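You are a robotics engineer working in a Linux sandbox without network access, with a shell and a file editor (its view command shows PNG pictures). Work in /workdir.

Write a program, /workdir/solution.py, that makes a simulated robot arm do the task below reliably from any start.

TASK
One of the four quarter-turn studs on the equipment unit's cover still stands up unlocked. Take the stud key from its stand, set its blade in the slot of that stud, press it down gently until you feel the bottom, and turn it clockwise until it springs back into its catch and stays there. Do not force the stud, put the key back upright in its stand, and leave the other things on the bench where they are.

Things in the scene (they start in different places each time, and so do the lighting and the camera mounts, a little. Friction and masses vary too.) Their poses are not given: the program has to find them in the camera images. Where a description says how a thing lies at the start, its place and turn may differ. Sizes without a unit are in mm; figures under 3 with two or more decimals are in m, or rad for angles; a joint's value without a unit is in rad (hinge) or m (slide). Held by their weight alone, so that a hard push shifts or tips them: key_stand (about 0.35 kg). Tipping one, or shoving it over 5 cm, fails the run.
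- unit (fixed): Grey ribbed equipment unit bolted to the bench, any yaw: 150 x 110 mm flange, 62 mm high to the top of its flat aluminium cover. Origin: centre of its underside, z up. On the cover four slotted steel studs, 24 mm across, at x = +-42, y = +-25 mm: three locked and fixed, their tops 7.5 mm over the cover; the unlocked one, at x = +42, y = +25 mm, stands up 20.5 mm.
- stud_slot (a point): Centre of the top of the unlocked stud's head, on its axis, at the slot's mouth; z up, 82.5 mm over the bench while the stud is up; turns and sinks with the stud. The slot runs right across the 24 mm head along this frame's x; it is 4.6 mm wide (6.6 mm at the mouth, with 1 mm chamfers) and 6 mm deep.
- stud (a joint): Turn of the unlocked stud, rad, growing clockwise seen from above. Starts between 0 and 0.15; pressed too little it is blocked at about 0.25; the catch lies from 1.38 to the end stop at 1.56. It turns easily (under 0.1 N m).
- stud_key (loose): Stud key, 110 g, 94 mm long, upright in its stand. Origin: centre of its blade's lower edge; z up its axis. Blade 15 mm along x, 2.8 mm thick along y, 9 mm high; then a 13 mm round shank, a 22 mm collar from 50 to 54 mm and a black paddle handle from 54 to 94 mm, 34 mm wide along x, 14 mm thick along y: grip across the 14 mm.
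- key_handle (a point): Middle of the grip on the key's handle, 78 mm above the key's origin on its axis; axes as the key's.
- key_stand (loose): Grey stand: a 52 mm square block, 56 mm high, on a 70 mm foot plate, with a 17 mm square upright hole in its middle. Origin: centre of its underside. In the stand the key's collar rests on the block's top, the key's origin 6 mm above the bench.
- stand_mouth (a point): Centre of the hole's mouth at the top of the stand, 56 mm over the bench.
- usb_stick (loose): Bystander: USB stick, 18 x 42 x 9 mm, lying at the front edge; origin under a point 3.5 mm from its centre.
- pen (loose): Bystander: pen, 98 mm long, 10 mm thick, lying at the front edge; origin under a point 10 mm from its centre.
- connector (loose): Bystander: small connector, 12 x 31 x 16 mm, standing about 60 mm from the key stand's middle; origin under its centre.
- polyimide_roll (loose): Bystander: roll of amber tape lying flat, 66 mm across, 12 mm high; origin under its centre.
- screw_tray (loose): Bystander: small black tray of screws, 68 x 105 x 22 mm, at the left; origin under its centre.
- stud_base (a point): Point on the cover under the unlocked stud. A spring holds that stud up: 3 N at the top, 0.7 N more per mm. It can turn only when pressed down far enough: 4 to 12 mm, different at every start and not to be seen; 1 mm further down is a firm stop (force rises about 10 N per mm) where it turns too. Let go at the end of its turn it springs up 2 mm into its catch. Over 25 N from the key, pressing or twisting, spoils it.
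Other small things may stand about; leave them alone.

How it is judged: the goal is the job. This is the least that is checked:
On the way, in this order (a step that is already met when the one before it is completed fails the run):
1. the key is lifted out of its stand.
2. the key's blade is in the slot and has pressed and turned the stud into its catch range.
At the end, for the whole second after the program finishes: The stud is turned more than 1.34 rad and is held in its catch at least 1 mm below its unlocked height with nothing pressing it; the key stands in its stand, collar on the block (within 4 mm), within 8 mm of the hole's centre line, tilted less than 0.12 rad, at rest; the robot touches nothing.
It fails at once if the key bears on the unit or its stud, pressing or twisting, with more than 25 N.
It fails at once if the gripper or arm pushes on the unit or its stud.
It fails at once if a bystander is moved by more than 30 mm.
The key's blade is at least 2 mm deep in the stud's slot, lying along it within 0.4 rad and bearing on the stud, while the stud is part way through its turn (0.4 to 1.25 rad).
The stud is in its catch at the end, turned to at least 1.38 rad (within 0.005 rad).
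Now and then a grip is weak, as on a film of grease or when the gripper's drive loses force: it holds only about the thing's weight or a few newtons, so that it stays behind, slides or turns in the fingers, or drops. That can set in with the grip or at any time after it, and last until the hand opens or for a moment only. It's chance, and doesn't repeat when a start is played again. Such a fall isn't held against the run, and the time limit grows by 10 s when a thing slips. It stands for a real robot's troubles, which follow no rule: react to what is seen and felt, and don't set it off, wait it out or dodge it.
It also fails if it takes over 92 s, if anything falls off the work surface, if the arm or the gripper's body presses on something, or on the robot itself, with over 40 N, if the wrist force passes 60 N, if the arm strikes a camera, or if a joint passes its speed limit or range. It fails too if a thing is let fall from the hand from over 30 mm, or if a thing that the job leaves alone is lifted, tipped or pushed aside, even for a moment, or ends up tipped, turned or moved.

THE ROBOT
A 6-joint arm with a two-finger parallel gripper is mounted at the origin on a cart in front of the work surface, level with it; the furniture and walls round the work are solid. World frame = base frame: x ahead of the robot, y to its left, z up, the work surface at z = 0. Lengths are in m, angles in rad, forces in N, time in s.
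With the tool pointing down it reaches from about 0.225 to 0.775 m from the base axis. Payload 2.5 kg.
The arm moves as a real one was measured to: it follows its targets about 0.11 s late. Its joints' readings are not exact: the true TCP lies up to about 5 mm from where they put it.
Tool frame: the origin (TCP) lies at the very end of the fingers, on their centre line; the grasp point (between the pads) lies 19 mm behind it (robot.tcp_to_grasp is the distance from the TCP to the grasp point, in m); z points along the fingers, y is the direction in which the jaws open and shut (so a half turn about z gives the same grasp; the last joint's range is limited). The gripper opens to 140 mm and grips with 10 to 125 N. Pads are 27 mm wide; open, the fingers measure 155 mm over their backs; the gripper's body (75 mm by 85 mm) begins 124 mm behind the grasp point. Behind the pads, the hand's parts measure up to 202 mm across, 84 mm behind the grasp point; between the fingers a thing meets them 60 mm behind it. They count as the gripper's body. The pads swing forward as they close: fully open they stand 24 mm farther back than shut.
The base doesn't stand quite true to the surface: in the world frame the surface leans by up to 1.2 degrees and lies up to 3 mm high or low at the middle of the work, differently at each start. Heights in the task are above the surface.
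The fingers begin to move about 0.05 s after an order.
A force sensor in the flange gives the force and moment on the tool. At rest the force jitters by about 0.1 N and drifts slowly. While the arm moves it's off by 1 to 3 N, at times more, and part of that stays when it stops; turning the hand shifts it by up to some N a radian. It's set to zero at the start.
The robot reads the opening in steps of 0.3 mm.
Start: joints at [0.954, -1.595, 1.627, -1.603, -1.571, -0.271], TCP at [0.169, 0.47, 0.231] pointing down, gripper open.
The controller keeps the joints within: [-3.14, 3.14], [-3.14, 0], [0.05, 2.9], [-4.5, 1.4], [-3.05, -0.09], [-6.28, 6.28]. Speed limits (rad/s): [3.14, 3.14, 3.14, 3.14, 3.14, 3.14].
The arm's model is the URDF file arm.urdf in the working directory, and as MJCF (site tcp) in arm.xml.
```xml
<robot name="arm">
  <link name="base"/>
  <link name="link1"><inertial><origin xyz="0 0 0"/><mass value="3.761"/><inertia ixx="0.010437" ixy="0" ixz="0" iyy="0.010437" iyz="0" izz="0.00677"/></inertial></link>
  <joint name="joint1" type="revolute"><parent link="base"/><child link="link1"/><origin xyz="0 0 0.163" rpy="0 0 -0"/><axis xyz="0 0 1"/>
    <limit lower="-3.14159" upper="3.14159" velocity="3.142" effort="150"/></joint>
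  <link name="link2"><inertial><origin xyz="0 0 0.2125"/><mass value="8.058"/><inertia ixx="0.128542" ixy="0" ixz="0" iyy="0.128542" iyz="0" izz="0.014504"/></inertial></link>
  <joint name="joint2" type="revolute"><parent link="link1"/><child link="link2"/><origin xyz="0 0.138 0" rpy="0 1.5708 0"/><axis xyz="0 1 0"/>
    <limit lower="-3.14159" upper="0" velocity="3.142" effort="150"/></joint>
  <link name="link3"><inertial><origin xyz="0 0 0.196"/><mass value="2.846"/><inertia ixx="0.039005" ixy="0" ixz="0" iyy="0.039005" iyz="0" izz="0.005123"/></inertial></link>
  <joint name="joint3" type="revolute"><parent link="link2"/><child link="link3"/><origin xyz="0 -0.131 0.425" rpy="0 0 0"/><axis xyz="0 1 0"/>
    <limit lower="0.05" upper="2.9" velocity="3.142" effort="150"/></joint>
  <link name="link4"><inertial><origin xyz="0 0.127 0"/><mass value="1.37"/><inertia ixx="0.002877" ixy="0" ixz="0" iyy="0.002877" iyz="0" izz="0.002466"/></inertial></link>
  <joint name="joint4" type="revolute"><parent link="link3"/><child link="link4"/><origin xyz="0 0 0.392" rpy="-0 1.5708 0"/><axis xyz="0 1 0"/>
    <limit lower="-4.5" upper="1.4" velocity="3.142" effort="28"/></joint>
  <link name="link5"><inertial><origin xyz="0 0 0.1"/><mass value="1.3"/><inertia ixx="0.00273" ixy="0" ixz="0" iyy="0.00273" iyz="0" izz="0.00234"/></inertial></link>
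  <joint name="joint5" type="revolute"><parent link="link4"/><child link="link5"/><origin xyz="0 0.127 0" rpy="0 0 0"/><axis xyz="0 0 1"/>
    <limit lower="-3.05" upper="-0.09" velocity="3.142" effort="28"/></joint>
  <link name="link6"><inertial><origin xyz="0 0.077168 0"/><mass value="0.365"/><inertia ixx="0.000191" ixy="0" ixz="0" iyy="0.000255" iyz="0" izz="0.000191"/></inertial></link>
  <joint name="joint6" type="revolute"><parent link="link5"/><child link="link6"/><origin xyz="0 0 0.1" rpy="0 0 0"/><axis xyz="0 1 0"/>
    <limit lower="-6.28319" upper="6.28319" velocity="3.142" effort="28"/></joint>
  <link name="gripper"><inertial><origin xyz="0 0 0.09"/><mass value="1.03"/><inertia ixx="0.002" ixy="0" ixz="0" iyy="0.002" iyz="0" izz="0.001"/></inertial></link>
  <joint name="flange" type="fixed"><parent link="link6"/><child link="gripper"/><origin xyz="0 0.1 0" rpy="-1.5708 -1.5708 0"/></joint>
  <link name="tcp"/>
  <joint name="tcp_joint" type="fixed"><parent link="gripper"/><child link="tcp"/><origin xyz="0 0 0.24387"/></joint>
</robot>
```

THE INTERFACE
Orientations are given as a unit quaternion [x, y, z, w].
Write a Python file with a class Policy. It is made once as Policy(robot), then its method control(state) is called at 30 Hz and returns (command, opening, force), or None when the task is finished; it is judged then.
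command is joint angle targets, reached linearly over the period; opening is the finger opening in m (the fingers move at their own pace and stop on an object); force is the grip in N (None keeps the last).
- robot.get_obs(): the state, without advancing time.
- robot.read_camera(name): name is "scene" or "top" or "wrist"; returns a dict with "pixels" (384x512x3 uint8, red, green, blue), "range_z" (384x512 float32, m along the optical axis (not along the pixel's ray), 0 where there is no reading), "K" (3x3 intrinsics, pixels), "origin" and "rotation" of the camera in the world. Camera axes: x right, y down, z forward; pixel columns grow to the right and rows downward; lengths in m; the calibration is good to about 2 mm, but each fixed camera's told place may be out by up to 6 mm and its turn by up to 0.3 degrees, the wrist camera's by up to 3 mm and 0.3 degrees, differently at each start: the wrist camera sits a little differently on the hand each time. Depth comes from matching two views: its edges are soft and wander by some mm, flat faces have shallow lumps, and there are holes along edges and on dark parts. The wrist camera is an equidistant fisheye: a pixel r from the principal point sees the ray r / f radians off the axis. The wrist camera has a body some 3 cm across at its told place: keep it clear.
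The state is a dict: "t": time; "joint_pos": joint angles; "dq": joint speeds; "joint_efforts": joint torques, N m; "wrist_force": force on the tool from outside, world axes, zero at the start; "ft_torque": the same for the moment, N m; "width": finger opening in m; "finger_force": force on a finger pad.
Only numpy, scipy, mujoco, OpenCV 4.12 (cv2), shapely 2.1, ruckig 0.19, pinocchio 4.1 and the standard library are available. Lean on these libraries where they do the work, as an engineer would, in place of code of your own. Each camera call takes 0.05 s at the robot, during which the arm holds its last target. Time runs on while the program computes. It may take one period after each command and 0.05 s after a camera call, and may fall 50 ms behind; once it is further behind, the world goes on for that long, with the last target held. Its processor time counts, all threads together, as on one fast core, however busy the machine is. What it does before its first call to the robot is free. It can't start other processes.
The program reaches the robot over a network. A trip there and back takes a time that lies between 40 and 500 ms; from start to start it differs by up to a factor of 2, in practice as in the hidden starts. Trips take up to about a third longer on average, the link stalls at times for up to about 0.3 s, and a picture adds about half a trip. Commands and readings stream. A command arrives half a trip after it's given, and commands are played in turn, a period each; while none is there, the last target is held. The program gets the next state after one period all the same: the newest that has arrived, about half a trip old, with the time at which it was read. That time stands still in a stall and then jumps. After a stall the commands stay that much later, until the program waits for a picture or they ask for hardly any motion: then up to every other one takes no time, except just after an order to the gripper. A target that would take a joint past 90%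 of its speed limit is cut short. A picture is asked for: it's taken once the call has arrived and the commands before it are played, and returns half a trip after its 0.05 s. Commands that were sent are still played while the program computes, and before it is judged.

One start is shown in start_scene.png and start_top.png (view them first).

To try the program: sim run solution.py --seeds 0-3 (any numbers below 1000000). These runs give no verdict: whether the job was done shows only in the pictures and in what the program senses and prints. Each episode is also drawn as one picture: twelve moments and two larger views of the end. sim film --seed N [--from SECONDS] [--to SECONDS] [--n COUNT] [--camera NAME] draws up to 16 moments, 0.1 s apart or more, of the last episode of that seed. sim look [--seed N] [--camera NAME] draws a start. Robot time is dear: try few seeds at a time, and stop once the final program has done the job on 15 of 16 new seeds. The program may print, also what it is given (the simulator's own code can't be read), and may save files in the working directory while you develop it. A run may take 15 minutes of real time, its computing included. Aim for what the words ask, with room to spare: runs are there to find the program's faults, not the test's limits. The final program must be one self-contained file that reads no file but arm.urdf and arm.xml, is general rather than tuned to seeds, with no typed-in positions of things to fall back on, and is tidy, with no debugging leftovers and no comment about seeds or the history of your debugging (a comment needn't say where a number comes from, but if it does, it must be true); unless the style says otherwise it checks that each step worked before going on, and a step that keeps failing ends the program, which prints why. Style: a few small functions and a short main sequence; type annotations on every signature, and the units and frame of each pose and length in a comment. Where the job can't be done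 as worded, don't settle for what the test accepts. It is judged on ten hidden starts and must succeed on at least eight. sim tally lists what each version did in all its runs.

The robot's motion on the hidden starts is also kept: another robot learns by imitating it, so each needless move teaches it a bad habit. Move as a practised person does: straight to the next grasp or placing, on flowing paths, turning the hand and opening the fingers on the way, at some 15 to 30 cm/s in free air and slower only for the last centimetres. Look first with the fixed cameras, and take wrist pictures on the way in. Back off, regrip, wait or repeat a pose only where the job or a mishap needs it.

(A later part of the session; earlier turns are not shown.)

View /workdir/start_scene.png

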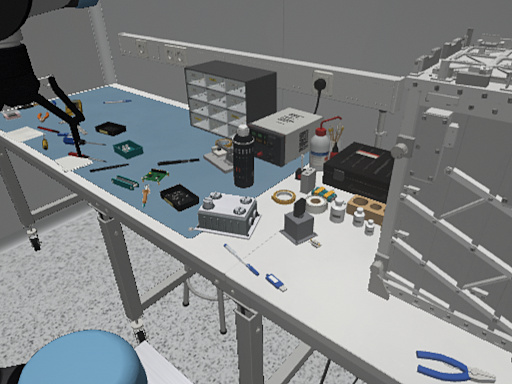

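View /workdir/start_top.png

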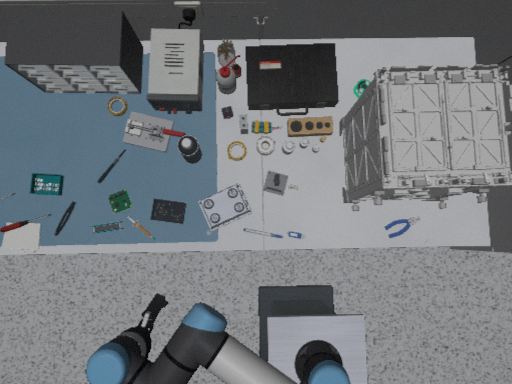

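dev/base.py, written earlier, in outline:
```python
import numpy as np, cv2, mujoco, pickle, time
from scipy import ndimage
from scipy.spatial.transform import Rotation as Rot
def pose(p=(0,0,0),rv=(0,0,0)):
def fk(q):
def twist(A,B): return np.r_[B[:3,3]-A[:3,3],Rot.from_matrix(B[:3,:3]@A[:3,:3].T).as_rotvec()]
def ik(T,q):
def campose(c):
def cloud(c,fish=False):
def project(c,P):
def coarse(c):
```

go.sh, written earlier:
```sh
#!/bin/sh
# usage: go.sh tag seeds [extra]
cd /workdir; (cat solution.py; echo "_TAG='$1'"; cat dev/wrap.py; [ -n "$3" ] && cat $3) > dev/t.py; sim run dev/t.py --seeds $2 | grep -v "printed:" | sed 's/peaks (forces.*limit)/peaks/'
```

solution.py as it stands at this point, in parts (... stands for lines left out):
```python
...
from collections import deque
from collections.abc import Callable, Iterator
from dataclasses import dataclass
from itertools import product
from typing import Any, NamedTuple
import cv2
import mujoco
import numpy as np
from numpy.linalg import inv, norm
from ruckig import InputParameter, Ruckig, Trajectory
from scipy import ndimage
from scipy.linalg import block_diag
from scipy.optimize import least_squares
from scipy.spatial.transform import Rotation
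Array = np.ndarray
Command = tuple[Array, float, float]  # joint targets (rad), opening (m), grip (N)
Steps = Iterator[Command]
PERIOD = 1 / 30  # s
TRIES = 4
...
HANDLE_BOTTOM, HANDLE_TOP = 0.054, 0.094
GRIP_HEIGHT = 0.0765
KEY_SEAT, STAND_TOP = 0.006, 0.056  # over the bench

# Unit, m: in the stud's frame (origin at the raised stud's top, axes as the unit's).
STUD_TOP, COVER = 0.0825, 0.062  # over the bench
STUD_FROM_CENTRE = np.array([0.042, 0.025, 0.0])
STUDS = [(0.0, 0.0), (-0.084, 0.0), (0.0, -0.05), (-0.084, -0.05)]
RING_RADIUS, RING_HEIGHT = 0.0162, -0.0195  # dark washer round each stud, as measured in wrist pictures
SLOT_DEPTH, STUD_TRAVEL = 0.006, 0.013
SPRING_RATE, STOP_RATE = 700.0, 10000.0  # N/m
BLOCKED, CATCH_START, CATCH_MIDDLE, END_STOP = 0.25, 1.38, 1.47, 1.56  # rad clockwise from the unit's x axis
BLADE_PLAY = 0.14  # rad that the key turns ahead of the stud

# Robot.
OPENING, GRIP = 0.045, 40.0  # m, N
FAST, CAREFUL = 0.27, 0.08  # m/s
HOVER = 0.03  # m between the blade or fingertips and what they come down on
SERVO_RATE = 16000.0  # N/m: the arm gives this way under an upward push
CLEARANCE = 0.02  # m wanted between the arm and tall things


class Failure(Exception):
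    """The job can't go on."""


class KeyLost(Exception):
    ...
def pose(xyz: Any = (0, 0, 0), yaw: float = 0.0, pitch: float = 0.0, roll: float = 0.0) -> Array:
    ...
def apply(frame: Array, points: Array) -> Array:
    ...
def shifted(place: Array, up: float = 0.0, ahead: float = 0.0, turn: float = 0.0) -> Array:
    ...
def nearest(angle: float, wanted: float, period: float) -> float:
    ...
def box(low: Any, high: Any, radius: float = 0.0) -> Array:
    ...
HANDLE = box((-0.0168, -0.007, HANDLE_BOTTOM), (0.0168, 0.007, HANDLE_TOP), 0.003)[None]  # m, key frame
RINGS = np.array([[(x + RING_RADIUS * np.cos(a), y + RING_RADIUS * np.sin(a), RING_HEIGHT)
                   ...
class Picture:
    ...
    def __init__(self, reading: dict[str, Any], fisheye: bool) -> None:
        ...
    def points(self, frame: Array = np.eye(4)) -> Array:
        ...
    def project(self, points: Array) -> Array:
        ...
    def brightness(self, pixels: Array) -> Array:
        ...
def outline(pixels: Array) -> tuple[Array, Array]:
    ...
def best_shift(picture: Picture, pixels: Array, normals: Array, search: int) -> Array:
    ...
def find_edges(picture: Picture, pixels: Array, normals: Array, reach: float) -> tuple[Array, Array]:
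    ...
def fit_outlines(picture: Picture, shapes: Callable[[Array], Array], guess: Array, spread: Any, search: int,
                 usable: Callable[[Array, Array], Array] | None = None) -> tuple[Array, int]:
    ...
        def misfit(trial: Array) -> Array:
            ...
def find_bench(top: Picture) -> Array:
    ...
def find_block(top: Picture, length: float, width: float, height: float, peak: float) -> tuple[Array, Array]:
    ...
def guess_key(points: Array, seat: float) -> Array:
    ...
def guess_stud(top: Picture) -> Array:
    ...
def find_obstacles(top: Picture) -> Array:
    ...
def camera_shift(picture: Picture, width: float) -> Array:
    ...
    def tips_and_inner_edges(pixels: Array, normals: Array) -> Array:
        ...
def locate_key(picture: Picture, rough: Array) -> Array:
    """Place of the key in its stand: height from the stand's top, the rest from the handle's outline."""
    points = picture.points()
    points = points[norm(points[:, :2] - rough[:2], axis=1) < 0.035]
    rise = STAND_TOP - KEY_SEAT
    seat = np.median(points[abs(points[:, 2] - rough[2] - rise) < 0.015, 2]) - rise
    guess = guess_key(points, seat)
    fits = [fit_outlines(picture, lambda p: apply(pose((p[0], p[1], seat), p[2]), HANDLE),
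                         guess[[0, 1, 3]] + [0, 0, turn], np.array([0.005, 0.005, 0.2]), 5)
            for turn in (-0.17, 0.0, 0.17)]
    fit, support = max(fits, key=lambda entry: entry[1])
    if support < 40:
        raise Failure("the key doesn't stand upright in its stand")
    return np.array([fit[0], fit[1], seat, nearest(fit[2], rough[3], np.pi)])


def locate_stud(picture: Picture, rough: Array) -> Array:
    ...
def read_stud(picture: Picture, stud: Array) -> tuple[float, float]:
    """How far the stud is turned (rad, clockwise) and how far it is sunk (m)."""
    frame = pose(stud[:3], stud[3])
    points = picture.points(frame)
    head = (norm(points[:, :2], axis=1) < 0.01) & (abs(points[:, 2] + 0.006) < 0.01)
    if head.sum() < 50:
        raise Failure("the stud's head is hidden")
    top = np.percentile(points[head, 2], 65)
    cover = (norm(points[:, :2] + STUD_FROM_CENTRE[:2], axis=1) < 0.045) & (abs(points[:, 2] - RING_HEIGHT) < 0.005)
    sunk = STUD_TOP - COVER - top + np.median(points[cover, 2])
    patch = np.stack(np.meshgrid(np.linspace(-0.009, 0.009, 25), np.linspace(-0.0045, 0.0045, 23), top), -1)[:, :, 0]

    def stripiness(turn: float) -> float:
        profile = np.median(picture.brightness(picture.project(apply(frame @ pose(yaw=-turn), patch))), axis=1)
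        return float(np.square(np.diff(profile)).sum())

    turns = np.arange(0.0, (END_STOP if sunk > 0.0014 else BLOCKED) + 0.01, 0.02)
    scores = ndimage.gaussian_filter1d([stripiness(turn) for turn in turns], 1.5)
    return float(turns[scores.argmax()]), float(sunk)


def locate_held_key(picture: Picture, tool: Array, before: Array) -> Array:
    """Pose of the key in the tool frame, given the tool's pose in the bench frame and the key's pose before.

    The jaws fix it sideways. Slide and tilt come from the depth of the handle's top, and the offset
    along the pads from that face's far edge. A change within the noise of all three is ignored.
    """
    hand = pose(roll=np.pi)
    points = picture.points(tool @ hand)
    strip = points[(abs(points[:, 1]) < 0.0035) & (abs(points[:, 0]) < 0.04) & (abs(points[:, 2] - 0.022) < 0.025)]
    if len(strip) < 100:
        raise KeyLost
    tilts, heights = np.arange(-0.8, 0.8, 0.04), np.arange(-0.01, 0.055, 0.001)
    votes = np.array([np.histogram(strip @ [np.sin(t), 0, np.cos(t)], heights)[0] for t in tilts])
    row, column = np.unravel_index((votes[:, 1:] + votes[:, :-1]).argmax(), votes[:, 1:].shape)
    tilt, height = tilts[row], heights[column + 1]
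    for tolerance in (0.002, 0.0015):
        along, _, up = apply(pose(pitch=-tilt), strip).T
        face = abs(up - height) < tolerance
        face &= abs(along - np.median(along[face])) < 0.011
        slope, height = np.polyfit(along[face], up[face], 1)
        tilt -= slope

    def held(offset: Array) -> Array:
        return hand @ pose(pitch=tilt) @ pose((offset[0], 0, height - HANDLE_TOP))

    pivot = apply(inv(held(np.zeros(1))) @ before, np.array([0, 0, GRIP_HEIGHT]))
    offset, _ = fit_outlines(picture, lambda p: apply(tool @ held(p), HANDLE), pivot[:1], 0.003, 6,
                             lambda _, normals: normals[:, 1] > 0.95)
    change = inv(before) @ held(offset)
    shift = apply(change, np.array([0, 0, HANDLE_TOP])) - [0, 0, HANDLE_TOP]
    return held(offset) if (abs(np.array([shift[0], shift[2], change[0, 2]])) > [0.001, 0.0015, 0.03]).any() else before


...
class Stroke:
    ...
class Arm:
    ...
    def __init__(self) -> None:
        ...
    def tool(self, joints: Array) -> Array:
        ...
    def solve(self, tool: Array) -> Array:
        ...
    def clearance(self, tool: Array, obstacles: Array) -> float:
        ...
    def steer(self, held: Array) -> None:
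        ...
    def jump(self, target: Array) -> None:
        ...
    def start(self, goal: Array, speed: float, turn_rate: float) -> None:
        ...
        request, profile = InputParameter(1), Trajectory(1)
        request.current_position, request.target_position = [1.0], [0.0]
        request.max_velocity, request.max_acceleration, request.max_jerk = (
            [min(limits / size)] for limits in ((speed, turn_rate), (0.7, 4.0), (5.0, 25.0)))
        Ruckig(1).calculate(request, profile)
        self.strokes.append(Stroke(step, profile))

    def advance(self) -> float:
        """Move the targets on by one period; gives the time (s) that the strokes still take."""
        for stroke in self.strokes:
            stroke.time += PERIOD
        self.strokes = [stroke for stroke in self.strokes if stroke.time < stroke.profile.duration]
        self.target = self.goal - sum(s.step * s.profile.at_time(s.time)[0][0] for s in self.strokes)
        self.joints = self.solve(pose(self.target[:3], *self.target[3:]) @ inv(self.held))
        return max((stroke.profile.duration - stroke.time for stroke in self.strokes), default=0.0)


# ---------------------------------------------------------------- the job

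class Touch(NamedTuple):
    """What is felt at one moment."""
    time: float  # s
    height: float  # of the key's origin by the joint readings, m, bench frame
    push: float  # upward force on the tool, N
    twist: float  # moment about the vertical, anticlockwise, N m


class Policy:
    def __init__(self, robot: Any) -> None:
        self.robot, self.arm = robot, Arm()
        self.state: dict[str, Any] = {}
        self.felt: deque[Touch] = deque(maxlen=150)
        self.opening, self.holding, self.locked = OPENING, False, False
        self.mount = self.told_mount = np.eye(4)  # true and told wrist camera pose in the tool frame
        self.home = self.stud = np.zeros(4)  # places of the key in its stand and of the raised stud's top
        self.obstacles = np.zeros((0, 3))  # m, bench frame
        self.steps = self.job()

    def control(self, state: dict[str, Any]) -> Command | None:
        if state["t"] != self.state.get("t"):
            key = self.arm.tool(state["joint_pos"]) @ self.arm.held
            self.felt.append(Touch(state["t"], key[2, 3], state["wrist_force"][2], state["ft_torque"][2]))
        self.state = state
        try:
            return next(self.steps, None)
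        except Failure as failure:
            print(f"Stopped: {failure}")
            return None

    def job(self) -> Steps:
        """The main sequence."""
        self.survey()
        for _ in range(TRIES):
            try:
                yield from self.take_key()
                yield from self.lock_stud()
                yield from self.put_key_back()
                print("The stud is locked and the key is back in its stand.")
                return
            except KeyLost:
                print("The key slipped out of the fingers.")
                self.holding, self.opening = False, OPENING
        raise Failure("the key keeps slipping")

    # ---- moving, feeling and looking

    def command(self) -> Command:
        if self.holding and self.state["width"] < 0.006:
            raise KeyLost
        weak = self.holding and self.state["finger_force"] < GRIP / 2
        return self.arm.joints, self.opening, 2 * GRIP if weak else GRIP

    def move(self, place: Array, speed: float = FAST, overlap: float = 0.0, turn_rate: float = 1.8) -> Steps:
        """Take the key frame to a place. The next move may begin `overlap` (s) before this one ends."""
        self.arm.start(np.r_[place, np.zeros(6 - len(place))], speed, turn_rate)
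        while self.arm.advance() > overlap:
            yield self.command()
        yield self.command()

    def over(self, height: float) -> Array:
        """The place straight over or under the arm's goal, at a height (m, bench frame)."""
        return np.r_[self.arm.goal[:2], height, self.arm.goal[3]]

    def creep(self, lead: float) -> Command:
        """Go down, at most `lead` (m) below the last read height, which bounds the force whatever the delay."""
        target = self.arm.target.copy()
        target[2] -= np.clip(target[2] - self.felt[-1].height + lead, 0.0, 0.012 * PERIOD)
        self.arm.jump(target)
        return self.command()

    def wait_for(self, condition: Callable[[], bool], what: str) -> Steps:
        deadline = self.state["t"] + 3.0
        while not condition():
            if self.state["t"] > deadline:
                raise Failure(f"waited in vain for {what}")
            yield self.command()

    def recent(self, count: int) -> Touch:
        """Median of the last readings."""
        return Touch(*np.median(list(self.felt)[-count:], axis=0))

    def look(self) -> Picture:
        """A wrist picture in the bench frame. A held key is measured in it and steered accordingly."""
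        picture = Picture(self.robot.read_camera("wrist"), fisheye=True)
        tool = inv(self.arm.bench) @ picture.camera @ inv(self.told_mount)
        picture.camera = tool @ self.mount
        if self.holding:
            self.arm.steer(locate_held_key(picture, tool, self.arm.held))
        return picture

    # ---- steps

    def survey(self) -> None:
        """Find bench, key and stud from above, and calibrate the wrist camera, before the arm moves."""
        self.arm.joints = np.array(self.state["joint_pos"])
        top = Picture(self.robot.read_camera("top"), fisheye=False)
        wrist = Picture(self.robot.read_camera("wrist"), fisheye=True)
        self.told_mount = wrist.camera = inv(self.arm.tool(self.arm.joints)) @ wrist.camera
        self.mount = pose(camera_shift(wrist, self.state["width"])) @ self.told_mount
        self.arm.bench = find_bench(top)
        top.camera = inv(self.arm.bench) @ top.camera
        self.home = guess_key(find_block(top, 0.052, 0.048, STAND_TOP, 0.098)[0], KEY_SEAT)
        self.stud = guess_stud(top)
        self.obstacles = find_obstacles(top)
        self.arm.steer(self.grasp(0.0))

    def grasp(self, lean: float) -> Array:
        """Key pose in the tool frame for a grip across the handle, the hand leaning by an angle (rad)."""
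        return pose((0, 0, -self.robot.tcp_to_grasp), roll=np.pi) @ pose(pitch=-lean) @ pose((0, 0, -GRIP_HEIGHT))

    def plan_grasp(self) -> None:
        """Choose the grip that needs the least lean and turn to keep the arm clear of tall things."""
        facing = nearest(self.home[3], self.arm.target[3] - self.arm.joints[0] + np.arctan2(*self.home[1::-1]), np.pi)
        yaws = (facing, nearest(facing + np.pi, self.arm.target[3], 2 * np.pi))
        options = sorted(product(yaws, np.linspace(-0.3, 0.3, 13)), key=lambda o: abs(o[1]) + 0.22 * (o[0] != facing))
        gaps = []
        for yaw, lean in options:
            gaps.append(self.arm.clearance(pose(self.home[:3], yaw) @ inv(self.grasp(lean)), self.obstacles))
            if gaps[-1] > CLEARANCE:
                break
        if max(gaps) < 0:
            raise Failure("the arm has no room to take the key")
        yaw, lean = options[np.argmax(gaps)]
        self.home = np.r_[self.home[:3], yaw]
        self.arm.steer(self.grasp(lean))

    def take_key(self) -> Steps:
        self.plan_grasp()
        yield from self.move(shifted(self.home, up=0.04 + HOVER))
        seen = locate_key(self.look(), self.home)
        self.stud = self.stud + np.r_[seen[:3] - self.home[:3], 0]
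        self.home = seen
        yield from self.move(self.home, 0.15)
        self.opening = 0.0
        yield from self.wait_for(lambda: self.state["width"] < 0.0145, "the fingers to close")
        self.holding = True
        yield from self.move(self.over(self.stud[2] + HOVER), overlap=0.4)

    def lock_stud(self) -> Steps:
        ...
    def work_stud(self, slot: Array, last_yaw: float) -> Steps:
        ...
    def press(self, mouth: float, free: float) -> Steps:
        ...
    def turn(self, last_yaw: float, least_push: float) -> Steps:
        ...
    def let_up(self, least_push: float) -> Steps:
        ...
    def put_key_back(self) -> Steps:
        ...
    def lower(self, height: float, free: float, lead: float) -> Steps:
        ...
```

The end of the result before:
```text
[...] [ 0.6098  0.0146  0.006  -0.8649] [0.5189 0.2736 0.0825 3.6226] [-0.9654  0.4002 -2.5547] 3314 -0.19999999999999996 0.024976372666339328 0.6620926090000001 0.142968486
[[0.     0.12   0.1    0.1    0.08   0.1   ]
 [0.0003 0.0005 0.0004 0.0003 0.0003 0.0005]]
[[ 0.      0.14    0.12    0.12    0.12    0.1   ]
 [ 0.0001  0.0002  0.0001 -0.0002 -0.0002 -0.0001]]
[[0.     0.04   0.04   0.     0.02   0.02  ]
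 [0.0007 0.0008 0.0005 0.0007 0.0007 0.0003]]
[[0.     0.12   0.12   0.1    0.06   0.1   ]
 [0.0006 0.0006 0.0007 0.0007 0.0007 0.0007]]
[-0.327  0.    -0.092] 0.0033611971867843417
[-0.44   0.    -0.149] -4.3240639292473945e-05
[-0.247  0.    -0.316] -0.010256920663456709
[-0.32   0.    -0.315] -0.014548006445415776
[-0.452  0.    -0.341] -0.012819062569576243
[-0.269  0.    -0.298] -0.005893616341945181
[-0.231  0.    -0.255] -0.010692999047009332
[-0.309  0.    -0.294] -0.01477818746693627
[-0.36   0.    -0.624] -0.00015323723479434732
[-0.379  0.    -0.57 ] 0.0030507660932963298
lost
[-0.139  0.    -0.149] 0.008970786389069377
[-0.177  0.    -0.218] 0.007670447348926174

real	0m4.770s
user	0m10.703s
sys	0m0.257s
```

```bash
cd /workdir; cat > dev/v14.py <<'E'
import sys;sys.path.insert(0,'dev')
from base import *
import glob
for f in sorted(glob.glob('data/run_[%s]_*'%sys.argv[1])):
    d=pickle.load(open(f,'rb'));L=d['log']
    P=[i for i,l in enumerate(L) if 'press' in l[2]];T=[i for i,l in enumerate(L) if 'turn' in l[2]]
    if not T: continue
    F=np.array([l[0]['wrist_force'][2] for l in L]);z=np.array([l[3] for l in L])-d['stud'][2]
    free=np.median(F[P[0]-15:P[0]]);F=F-free
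    M=np.array([-fk(l[0]['joint_pos'])[:3,2]@l[0]['ft_torque'] for l in L]);M3=np.array([np.median(M[i-2:i+1]) for i in T])
    k=[i for i in P if F[i]>2.5];c=z[k[0]];zb=z[P[0]:T[5]].min();m=[i for i in k if zb+.0012<z[i]<zb+.003]
    e=np.median(F[m]+700*(z[m]+.006))
    Ft=np.array([np.median(F[i-2:i+1]) for i in T[12:]])
    zs=np.median(z[T[20:]]);sp=e-700*(zs+.006)
    print(f[9:],'free %.1f true %.1f'%(free,np.median(F[P[0]+3:k[0]-3])),'contact %.1f'%(c*1e3),'slide %.1f'%((3-e)/.7),'depth %.1f spring %.1f'%(-zs*1e3-6,sp),'turn F-spring %.1f %.1f'%(Ft.min()-sp,Ft.max()-sp),'twist rise %.3f'%(M3[15:]-M3[:-15]).max(),'peak %.1f'%F[P[0]:T[-1]].max())
E
python dev/v14.py bc
```

```text
b_436_119.pkl free -1.6 true 0.3 contact -4.6 slide -1.4 depth 5.1 spring 7.6 turn F-spring -0.8 0.4 twist rise 0.024 peak 15.8
b_455_19.pkl free -0.6 true 0.0 contact -6.5 slide 0.3 depth 6.8 spring 7.5 turn F-spring -1.2 0.3 twist rise 0.032 peak 15.8
b_491_38.pkl free -0.9 true -0.0 contact -5.6 slide 0.1 depth 7.4 spring 8.1 turn F-spring -0.6 0.3 twist rise 0.013 peak 17.0
b_609_14.pkl free -1.3 true 0.2 contact -5.3 slide -0.7 depth 10.1 spring 10.5 turn F-spring -0.8 0.4 twist rise 0.032 peak 16.2
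c_426_62.pkl free -0.6 true 0.2 contact -5.9 slide -0.0 depth 6.5 spring 7.6 turn F-spring -1.0 0.5 twist rise 0.017 peak 14.6
c_442_-5.pkl free -0.6 true -0.5 contact -5.2 slide -0.5 depth 10.6 spring 10.8 turn F-spring -1.3 0.2 twist rise 0.037 peak 16.8
c_490_24.pkl free -1.0 true 0.0 contact -5.2 slide -0.6 depth 5.6 spring 7.4 turn F-spring -0.7 0.1 twist rise 0.039 peak 14.9
c_560_21.pkl free -1.3 true 0.1 contact -5.9 slide 0.3 depth 6.1 spring 7.1 turn F-spring -0.5 0.4 twist rise 0.038 peak 15.5
c_574_71.pkl free -1.1 true -0.1 contact -5.0 slide -0.8 depth 4.2 spring 6.5 turn F-spring -0.6 0.7 twist rise 0.033 peak 16.5
c_588_116.pkl free -1.0 true 0.2 contact -5.4 slide -0.2 depth 6.4 spring 7.7 turn F-spring -0.6 0.4 twist rise 0.036 peak 14.7
c_591_-13.pkl free -1.0 true 0.2 contact -6.2 slide 0.4 depth 7.9 spring 8.3 turn F-spring -0.6 0.1 twist rise 0.047 peak 16.2
c_596_12.pkl free -0.8 true 0.0 contact -5.1 slide -0.8 depth 9.1 spring 9.9 turn F-spring -0.8 0.4 twist rise 0.059 peak 15.7
c_597_75.pkl free -0.4 true -0.1 contact -4.6 slide -1.0 depth 8.0 spring 9.3 turn F-spring -0.7 0.2 twist rise 0.034 peak 16.0
```

```bash
cd /workdir; python - <<'E'
exec(open('dev/ed.py').read())
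rep('''    if len(strip) < 100:
        raise KeyLost''','''    if len(strip) < 100:
        return before''')
rep('''    def advance(self) -> float:
        """Move the targets on by one period; gives the time (s) that the strokes still take."""
        for stroke in self.strokes:
            stroke.time += PERIOD''','''    def advance(self, pace: float = 1.0) -> float:
        """Move the targets on by one period, at a share of full pace; gives the time (s) still to go."""
        for stroke in self.strokes:
            stroke.time += pace * PERIOD''')
rep("SPRING_RATE, STOP_RATE = 700.0, 10000.0  # N/m","PRELOAD, SPRING_RATE, STOP_RATE = 3.0, 700.0, 10000.0  # N, N/m, N/m")
rep("CLEARANCE = 0.02","LAG = 0.4  # s from a command to its reading, roughly\nCLEARANCE = 0.02")
between("class Touch","    def survey",'''class Touch(NamedTuple):
    """What is felt at one moment."""
    time: float  # s
    height: float  # of the key's origin by the joint readings, m, bench frame
    push: float  # upward force on the tool, N
    twist: float  # moment on the tool about its axis, anticlockwise from above, N m


class Policy:
    """The job as a generator of commands, one per period. Its steps return what they found."""

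    def __init__(self, robot: Any) -> None:
        self.robot, self.arm = robot, Arm()
        self.state: dict[str, Any] = {}
        self.felt: deque[Touch] = deque(maxlen=150)
        self.opening, self.holding, self.locked = OPENING, False, False
        self.mount = self.told_mount = np.eye(4)  # true and told wrist camera pose in the tool frame
        self.home = self.stud = np.zeros(4)  # places of the key in its stand and of the raised stud's top
        self.obstacles = np.zeros((0, 3))  # m, bench frame
        self.steps = self.job()

    def control(self, state: dict[str, Any]) -> Command | None:
        if state["t"] != self.state.get("t"):
            tool = self.arm.tool(state["joint_pos"])
            self.felt.append(Touch(state["t"], (tool @ self.arm.held)[2, 3], state["wrist_force"][2],
                                   -tool[:3, 2] @ state["ft_torque"]))
        self.state = state
        try:
            return next(self.steps, None)
        except Failure as failure:
            print(f"Stopped: {failure}.")
            return None

    def job(self) -> Steps:
        """The main sequence. It starts again from the stand if the grip lets the key down."""
        self.survey()
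        yield from self.visit_stand()
        for _ in range(TRIES):
            try:
                yield from self.take_key()
                if self.grip_is_firm():
                    yield from self.lock_stud()
                yield from self.put_key_back()
            except KeyLost:
                print("The key slipped out of the fingers.")
                self.holding, self.opening = False, OPENING
                yield from self.halt()
            yield from self.visit_stand()
            if self.locked:
                print("The stud is locked and the key is back in its stand.")
                return
        raise Failure("the grip keeps failing")

    # ---- moving, feeling and looking

    def grip_is_firm(self) -> bool:
        return self.state["finger_force"] > GRIP / 2

    def command(self) -> Command:
        """This period's command; it squeezes harder while the grip is weak."""
        if self.holding and self.state["width"] < 0.006:
            raise KeyLost
        return self.arm.joints, self.opening, 3 * GRIP if self.holding and not self.grip_is_firm() else GRIP

    def move(self, place: Array, speed: float = FAST, overlap: float = 0.0, turn_rate: float = 1.8) -> Steps:
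        """Take the key frame to a place (at m/s, rad/s). The next move may begin `overlap` (s) early."""
        self.arm.start(np.r_[place, 0, 0], speed, turn_rate)
        while self.arm.advance() > overlap:
            yield self.command()
        yield self.command()

    def halt(self) -> Steps:
        """Brake smoothly along the path."""
        for pace in np.linspace(0.9, 0.1, 9):
            self.arm.advance(pace)
            yield self.command()
        self.arm.jump(self.arm.target)

    def over(self, height: float) -> Array:
        """The place straight over or under the arm's goal, at a height (m, bench frame)."""
        return np.r_[self.arm.goal[:2], height, self.arm.goal[3]]

    def creep(self, lead: float, load: float = 0.0) -> Command:
        """Go down, at most `lead` (m) beyond the last reading, which bounds the force however late it is.

        `load` is the force (N) that the arm already bears, and gives way to.
        """
        room = self.arm.target[2] - self.felt[-1].height + lead + load / SERVO_RATE
        self.arm.jump(self.arm.target - [0, 0, np.clip(room, 0.0, lead * PERIOD / LAG), 0, 0, 0])
        return self.command()

    def wait_for(self, condition: Callable[[], bool], what: str) -> Steps:
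        """Carry on with any move under way until the condition holds."""
        deadline = self.state["t"] + 3.0
        while not condition():
            if self.state["t"] > deadline:
                raise Failure(f"waited in vain for {what}")
            self.arm.advance()
            yield self.command()

    def close_hand(self) -> Steps:
        self.opening = 0.0
        yield from self.wait_for(lambda: self.state["width"] < 0.0145, "the fingers to close")
        self.holding = True

    def open_hand(self, opening: float) -> Steps:
        """Let go of the key, opening to a width (m)."""
        self.holding, self.opening = False, opening
        yield from self.wait_for(lambda: self.state["width"] > 0.02, "the fingers to open")

    def recent(self, count: int) -> Touch:
        """Median of the last readings."""
        return Touch(*np.median(list(self.felt)[-count:], axis=0))

    def look(self) -> Picture:
        """A wrist picture in the bench frame. A held key is measured in it and steered accordingly."""
        picture = Picture(self.robot.read_camera("wrist"), fisheye=True)
        tool = inv(self.arm.bench) @ picture.camera @ inv(self.told_mount)
        picture.camera = tool @ self.mount
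        if self.holding:
            self.arm.steer(locate_held_key(picture, tool, self.arm.held))
        return picture

    # ---- steps

''')
between("    def take_key",None,'''    def visit_stand(self) -> Steps:
        """Bring the open hand over the stand and find the key in it."""
        if not self.locked:
            self.plan_grasp()
        yield from self.move(shifted(self.home, up=HANDLE_TOP - HANDLE_BOTTOM + HOVER))
        seen = locate_key(self.look(), self.home)
        self.stud = self.stud + np.r_[seen[:3] - self.home[:3], 0]  # the top camera's error is the same for both
        self.home = seen

    def take_key(self) -> Steps:
        yield from self.move(self.home, 0.15)
        yield from self.close_hand()
        yield from self.move(self.over(self.stud[2] + HOVER), overlap=0.4)

    def lock_stud(self) -> Steps:
        """Look at the stud and work it, until it is felt or seen to be in its catch."""
        flip = nearest(self.stud[3], self.home[3] + np.pi / 4, np.pi) - self.stud[3]  # 0 or half a turn, rad
        turn = 0.07  # rad, until it is seen
        for attempt in range(TRIES + 1):
            eye = (inv(self.arm.held) @ self.mount)[:3, 3]  # m, key frame
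            short = max(0.012, 0.047 - 0.4 * eye[0])  # m, so that the key doesn't hide the stud
            yield from self.move(shifted(shifted(self.stud, turn=flip - turn), up=HOVER, ahead=-short))
            picture = self.look()
            self.stud = locate_stud(picture, self.stud)
            turn, sunk = read_stud(picture, self.stud)
            self.locked = turn > CATCH_START + 0.03
            if not self.locked and attempt < TRIES:
                last_yaw = self.stud[3] + flip - CATCH_MIDDLE - BLADE_PLAY
                yield from self.work_stud(shifted(self.stud, up=-sunk, turn=flip - turn), last_yaw)
                turn = self.stud[3] + flip - self.arm.goal[3]
            if self.locked:
                return
        raise Failure("the stud won't go into its catch")

    def work_stud(self, slot: Array, last_yaw: float) -> Steps:
        """Set the blade in the slot (a place), press, turn the key to `last_yaw` (rad) and lift it out."""
        yield from self.move(shifted(slot, up=0.007), CAREFUL, overlap=0.2)
        yield from self.move(shifted(slot, up=-0.002), 0.03)
        free = self.recent(15).push
        for _ in range(TRIES):
            spring = yield from self.press(slot[2], free)
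            if spring is None:
                break
            if (yield from self.turn(last_yaw, free + spring - 2.0)):
                expected = self.stud[2] - SLOT_DEPTH - (spring - PRELOAD) / SPRING_RATE
                slid = self.recent(5).height < expected - 0.0018
                self.locked = yield from self.let_up(free + 0.35 * spring, slid)
                return
        yield from self.move(self.over(self.stud[2] + HOVER), 0.15, overlap=0.3)

    def press(self, mouth: float, free: float) -> Steps:
        """Press until the firm stop is felt and stay there; gives the spring's force (N), or None if it failed.

        `mouth` is the slot's height (m, bench frame) and `free` the force reading without contact (N).
        """
        deadline = self.state["t"] + 15.0
        while self.state["t"] < deadline and self.felt[-1].height > self.stud[2] - SLOT_DEPTH - STUD_TRAVEL - 0.012:
            now = self.recent(2)
            force = now.push - free
            if self.recent(4).push - free > 2.5 and now.height > mouth - 0.003:
                print("The blade missed the slot.")
                return None
            forecasts = [t.push - free + SPRING_RATE * (t.height - now.height)
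                         for t in list(self.felt)[-45:] if 0.0005 < t.height - now.height < 0.002]
            spring = np.median(forecasts or [force])
            if (spring > 5.0 and force > spring + 2.5) or force > 15.0:
                spring = float(np.clip(spring, 6.0, PRELOAD + SPRING_RATE * STUD_TRAVEL))
                yield from self.move(self.over(now.height + (force - spring) / STOP_RATE - spring / SERVO_RATE))
                return spring
            yield self.creep(min(0.0015, (18.0 - force) * (1 / STOP_RATE + 1 / SERVO_RATE)), max(force, 0.0))
        print("The stud's bottom wasn't felt.")
        return None

    def turn(self, last_yaw: float, least_push: float) -> Steps:
        """Turn clockwise to a yaw (rad); gives false if the stud resists or the push (N) fades on the way."""
        first = self.arm.goal
        twists = deque([self.recent(10).twist], maxlen=15)
        for command in self.move(np.r_[first[:3], last_yaw], turn_rate=0.8):
            yield command
            now = self.recent(3)
            twists.append(now.twist)
            resisted = now.twist - twists[0] > 0.1
            if resisted or now.push < least_push:
                print("The stud resisted the turn." if resisted else "The push on the stud faded.")
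                self.arm.jump(self.arm.target)
                if resisted or first[3] - self.arm.target[3] < 1.0:
                    yield from self.move(np.r_[first[:3], min(first[3], self.arm.target[3] + 0.5)])
                return False
        return True

    def let_up(self, least_push: float, slid: bool) -> Steps:
        """Lift out of the slot; gives true if the spring followed the key as far as the catch is deep, no more.

        The spring counts as following while the push is over `least_push` (N). A key that has slid,
        or is held weakly, is gripped afresh while the slot still holds it up.
        """
        bottom, began = self.recent(5).height, self.state["t"]
        yield from self.move(shifted(self.arm.goal[:4], up=0.005, turn=0.03), 0.012, overlap=0.05)
        if slid or not self.grip_is_firm():
            print("The grip is weak: gripping again.")
            yield from self.open_hand(0.024)
            yield from self.close_hand()
        yield from self.move(self.over(self.stud[2] + HOVER), 0.15, overlap=0.35)
        yield from self.wait_for(lambda: self.felt[-1].height > bottom + 0.0035 and self.felt[-1].push < least_push,
                                 "the key to leave the stud")
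        pushed = [t.height - bottom for t in self.felt if t.time >= began and t.push > least_push]
        unloaded = [t.height - bottom for t in self.felt if t.time >= began and t.push <= least_push]
        return bool(max(pushed, default=0.0) > 0.0018 and min(unloaded) < 0.0043)

    def put_key_back(self) -> Steps:
        """Lower the key into its stand the way it came out, feeling along the blade if it misses, and let go."""
        depth = STAND_TOP - KEY_SEAT
        for aside in (0.0, 0.0015, -0.0015, 0.003, -0.003, 0.005, -0.005):
            yield from self.move(shifted(self.home, up=depth + (0.01 if aside else HOVER)))
            self.look()
            seat = shifted(self.home, ahead=aside)
            yield from self.move(shifted(seat, up=depth + 0.0015), CAREFUL)
            free = self.recent(15).push
            if (yield from self.lower(seat[2] + depth - 0.002, free, 0.002)):
                print("The key missed the stand's hole.")
                continue
            yield from self.move(shifted(seat, up=0.001), CAREFUL)
            yield from self.lower(seat[2] - 0.005, free, 0.0007)
            yield from self.open_hand(OPENING)
            return
        raise Failure("the key won't go into its stand")

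    def lower(self, height: float, free: float, lead: float) -> Steps:
        """Creep by `lead` (m) down to a height (m, bench frame); gives true if the key touched something first."""
        deadline = self.state["t"] + 8.0
        while self.felt[-1].height > height:
            if self.recent(2).push - free > 2.5 or self.state["t"] > deadline:
                yield from self.move(self.over(self.felt[-1].height + 0.0003))
                return True
            yield self.creep(lead)
        return False
''')
rep("    sunk = STUD_TOP - COVER - top + np.median(points[cover, 2])\n","    sunk = STUD_TOP - COVER - top + np.median(points[cover, 2])\n    down = sunk > 0.0014\n")
rep("END_STOP if sunk > 0.0014 else","END_STOP if down else")
rep("float(sunk)","float(sunk) if down else 0.0")
rep("the key doesn't stand upright in its stand","the key isn't standing in its stand")
save()
E
cat > dev/verify.py <<'E'
_job=Policy.job
def _verify(s):
    yield from _job(s)
    s.arm.steer(s.grasp(0.0))
    yield from s.move(shifted(s.stud,up=.02,turn=nearest(s.stud[3],s.arm.goal[3],np.pi/2)-s.stud[3]))
    p=s.look();print('VERIFY');read_stud(p,locate_stud(p,s.stud))
Policy.job=_verify
E
cat > dev/sum.sh <<'E'
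#!/bin/sh
grep -v "locate_key\|drawn\|locate_stud\|held_key (array(\[[-0., ]*\])" | sed 's/s of it while the program computed//' | awk '/^seed/{printf "\n"} {gsub(/^ +/,"");printf "%s | ",$0} END{print ""}'
E
chmod +x dev/sum.sh; dev/go.sh d 7,11,12,18,19,20,21,22 dev/verify.py | dev/sum.sh
```

```text

seed 7: ran (27.07 s) | peaks: {'wrist_N': 16.4, 'joint_speed': 0.35} | data/run_d_453_29.pkl lean 0.00 yaw 0.46 | 6.9 read_stud [0.06 0.  ] | The stud is locked and the key is back in its stand. | VERIFY | 25.3 read_stud [1.48   0.0076] | Fz peaks {'take_key': 3.1, 'wait_for': 11.0, 'press': 15.9, 'turn': 16.0, 'let_up': 9.6, 'lower': 7.8} | 
seed 11: ran (27.24 s, 0.06 ) | peaks: {'wrist_N': 14.93, 'joint_speed': 0.72} | data/run_d_514_-21.pkl lean 0.00 yaw -0.35 | 7.2 read_stud [0.06 0.  ] | The stud is locked and the key is back in its stand. | VERIFY | 25.5 read_stud [1.56   0.0078] | Fz peaks {'take_key': 3.1, 'wait_for': 8.9, 'press': 14.5, 'turn': 15.0, 'let_up': 10.2, 'lower': 7.5} | 
seed 12: ran (26.09 s, 0.06 ) | peaks: {'wrist_N': 13.74, 'joint_speed': 0.46} | data/run_d_513_-5.pkl lean 0.00 yaw 0.05 | 7.2 read_stud [0.14 0.  ] | The stud is locked and the key is back in its stand. | VERIFY | 24.5 read_stud [1.52   0.0043] | Fz peaks {'take_key': 12.4, 'wait_for': 8.4, 'press': 13.7, 'turn': 13.5, 'let_up': 7.0, 'lower': 7.9} | 
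seed 18: ran (26.68 s, 0.09 ) | peaks: {'wrist_N': 15.59, 'joint_speed': 0.49} | data/run_d_591_-13.pkl lean -0.05 yaw 0.03 | 7.5 read_stud [0.08 0.  ] | The stud is locked and the key is back in its stand. | VERIFY | 24.9 read_stud [1.5    0.0045] | Fz peaks {'take_key': 10.4, 'wait_for': 8.0, 'press': 14.4, 'turn': 15.1, 'let_up': 7.2, 'lower': 6.8} | 
seed 19: ran (26.4 s, 0.05 ) | peaks: {'wrist_N': 16.02, 'joint_speed': 0.55} | data/run_d_512_4.pkl lean 0.00 yaw -0.11 | 7.0 read_stud [0.12 0.  ] | The stud is locked and the key is back in its stand. | VERIFY | 24.7 read_stud [1.56   0.0062] | Fz peaks {'wait_for': 7.9, 'press': 15.6, 'turn': 15.6, 'let_up': 9.7, 'lower': 6.3} | 
seed 20: ran (26.77 s) | peaks: {'wrist_N': 15.4, 'joint_speed': 0.7} | data/run_d_523_-13.pkl lean 0.00 yaw 0.51 | 7.2 read_stud [0.1 0. ] | The stud is locked and the key is back in its stand. | VERIFY | 24.9 read_stud [1.56   0.0073] | Fz peaks {'take_key': 4.1, 'wait_for': 9.2, 'press': 15.2, 'turn': 14.8, 'let_up': 9.5, 'lower': 8.2} | 
seed 21: ran (25.08 s) | peaks: {'wrist_N': 14.84, 'joint_speed': 0.67} | data/run_d_520_92.pkl lean 0.00 yaw -0.54 | 6.3 read_stud [0.08 0.  ] | The stud is locked and the key is back in its stand. | VERIFY | 23.4 read_stud [1.48   0.0072] | Fz peaks {'wait_for': 8.0, 'press': 14.8, 'turn': 14.7, 'let_up': 9.1, 'lower': 7.1} | 
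seed 22: ran (26.99 s, 0.06 ) | peaks: {'wrist_N': 15.04, 'joint_speed': 0.37} | data/run_d_533_79.pkl lean 0.00 yaw 0.16 | 6.8 read_stud [0.12 0.  ] | The stud is locked and the key is back in its stand. | VERIFY | 25.3 read_stud [1.56   0.0087] | Fz peaks {'wait_for': 7.7, 'press': 15.1, 'turn': 14.8, 'let_up': 10.5, 'lower': 6.1} | 8 run |
```

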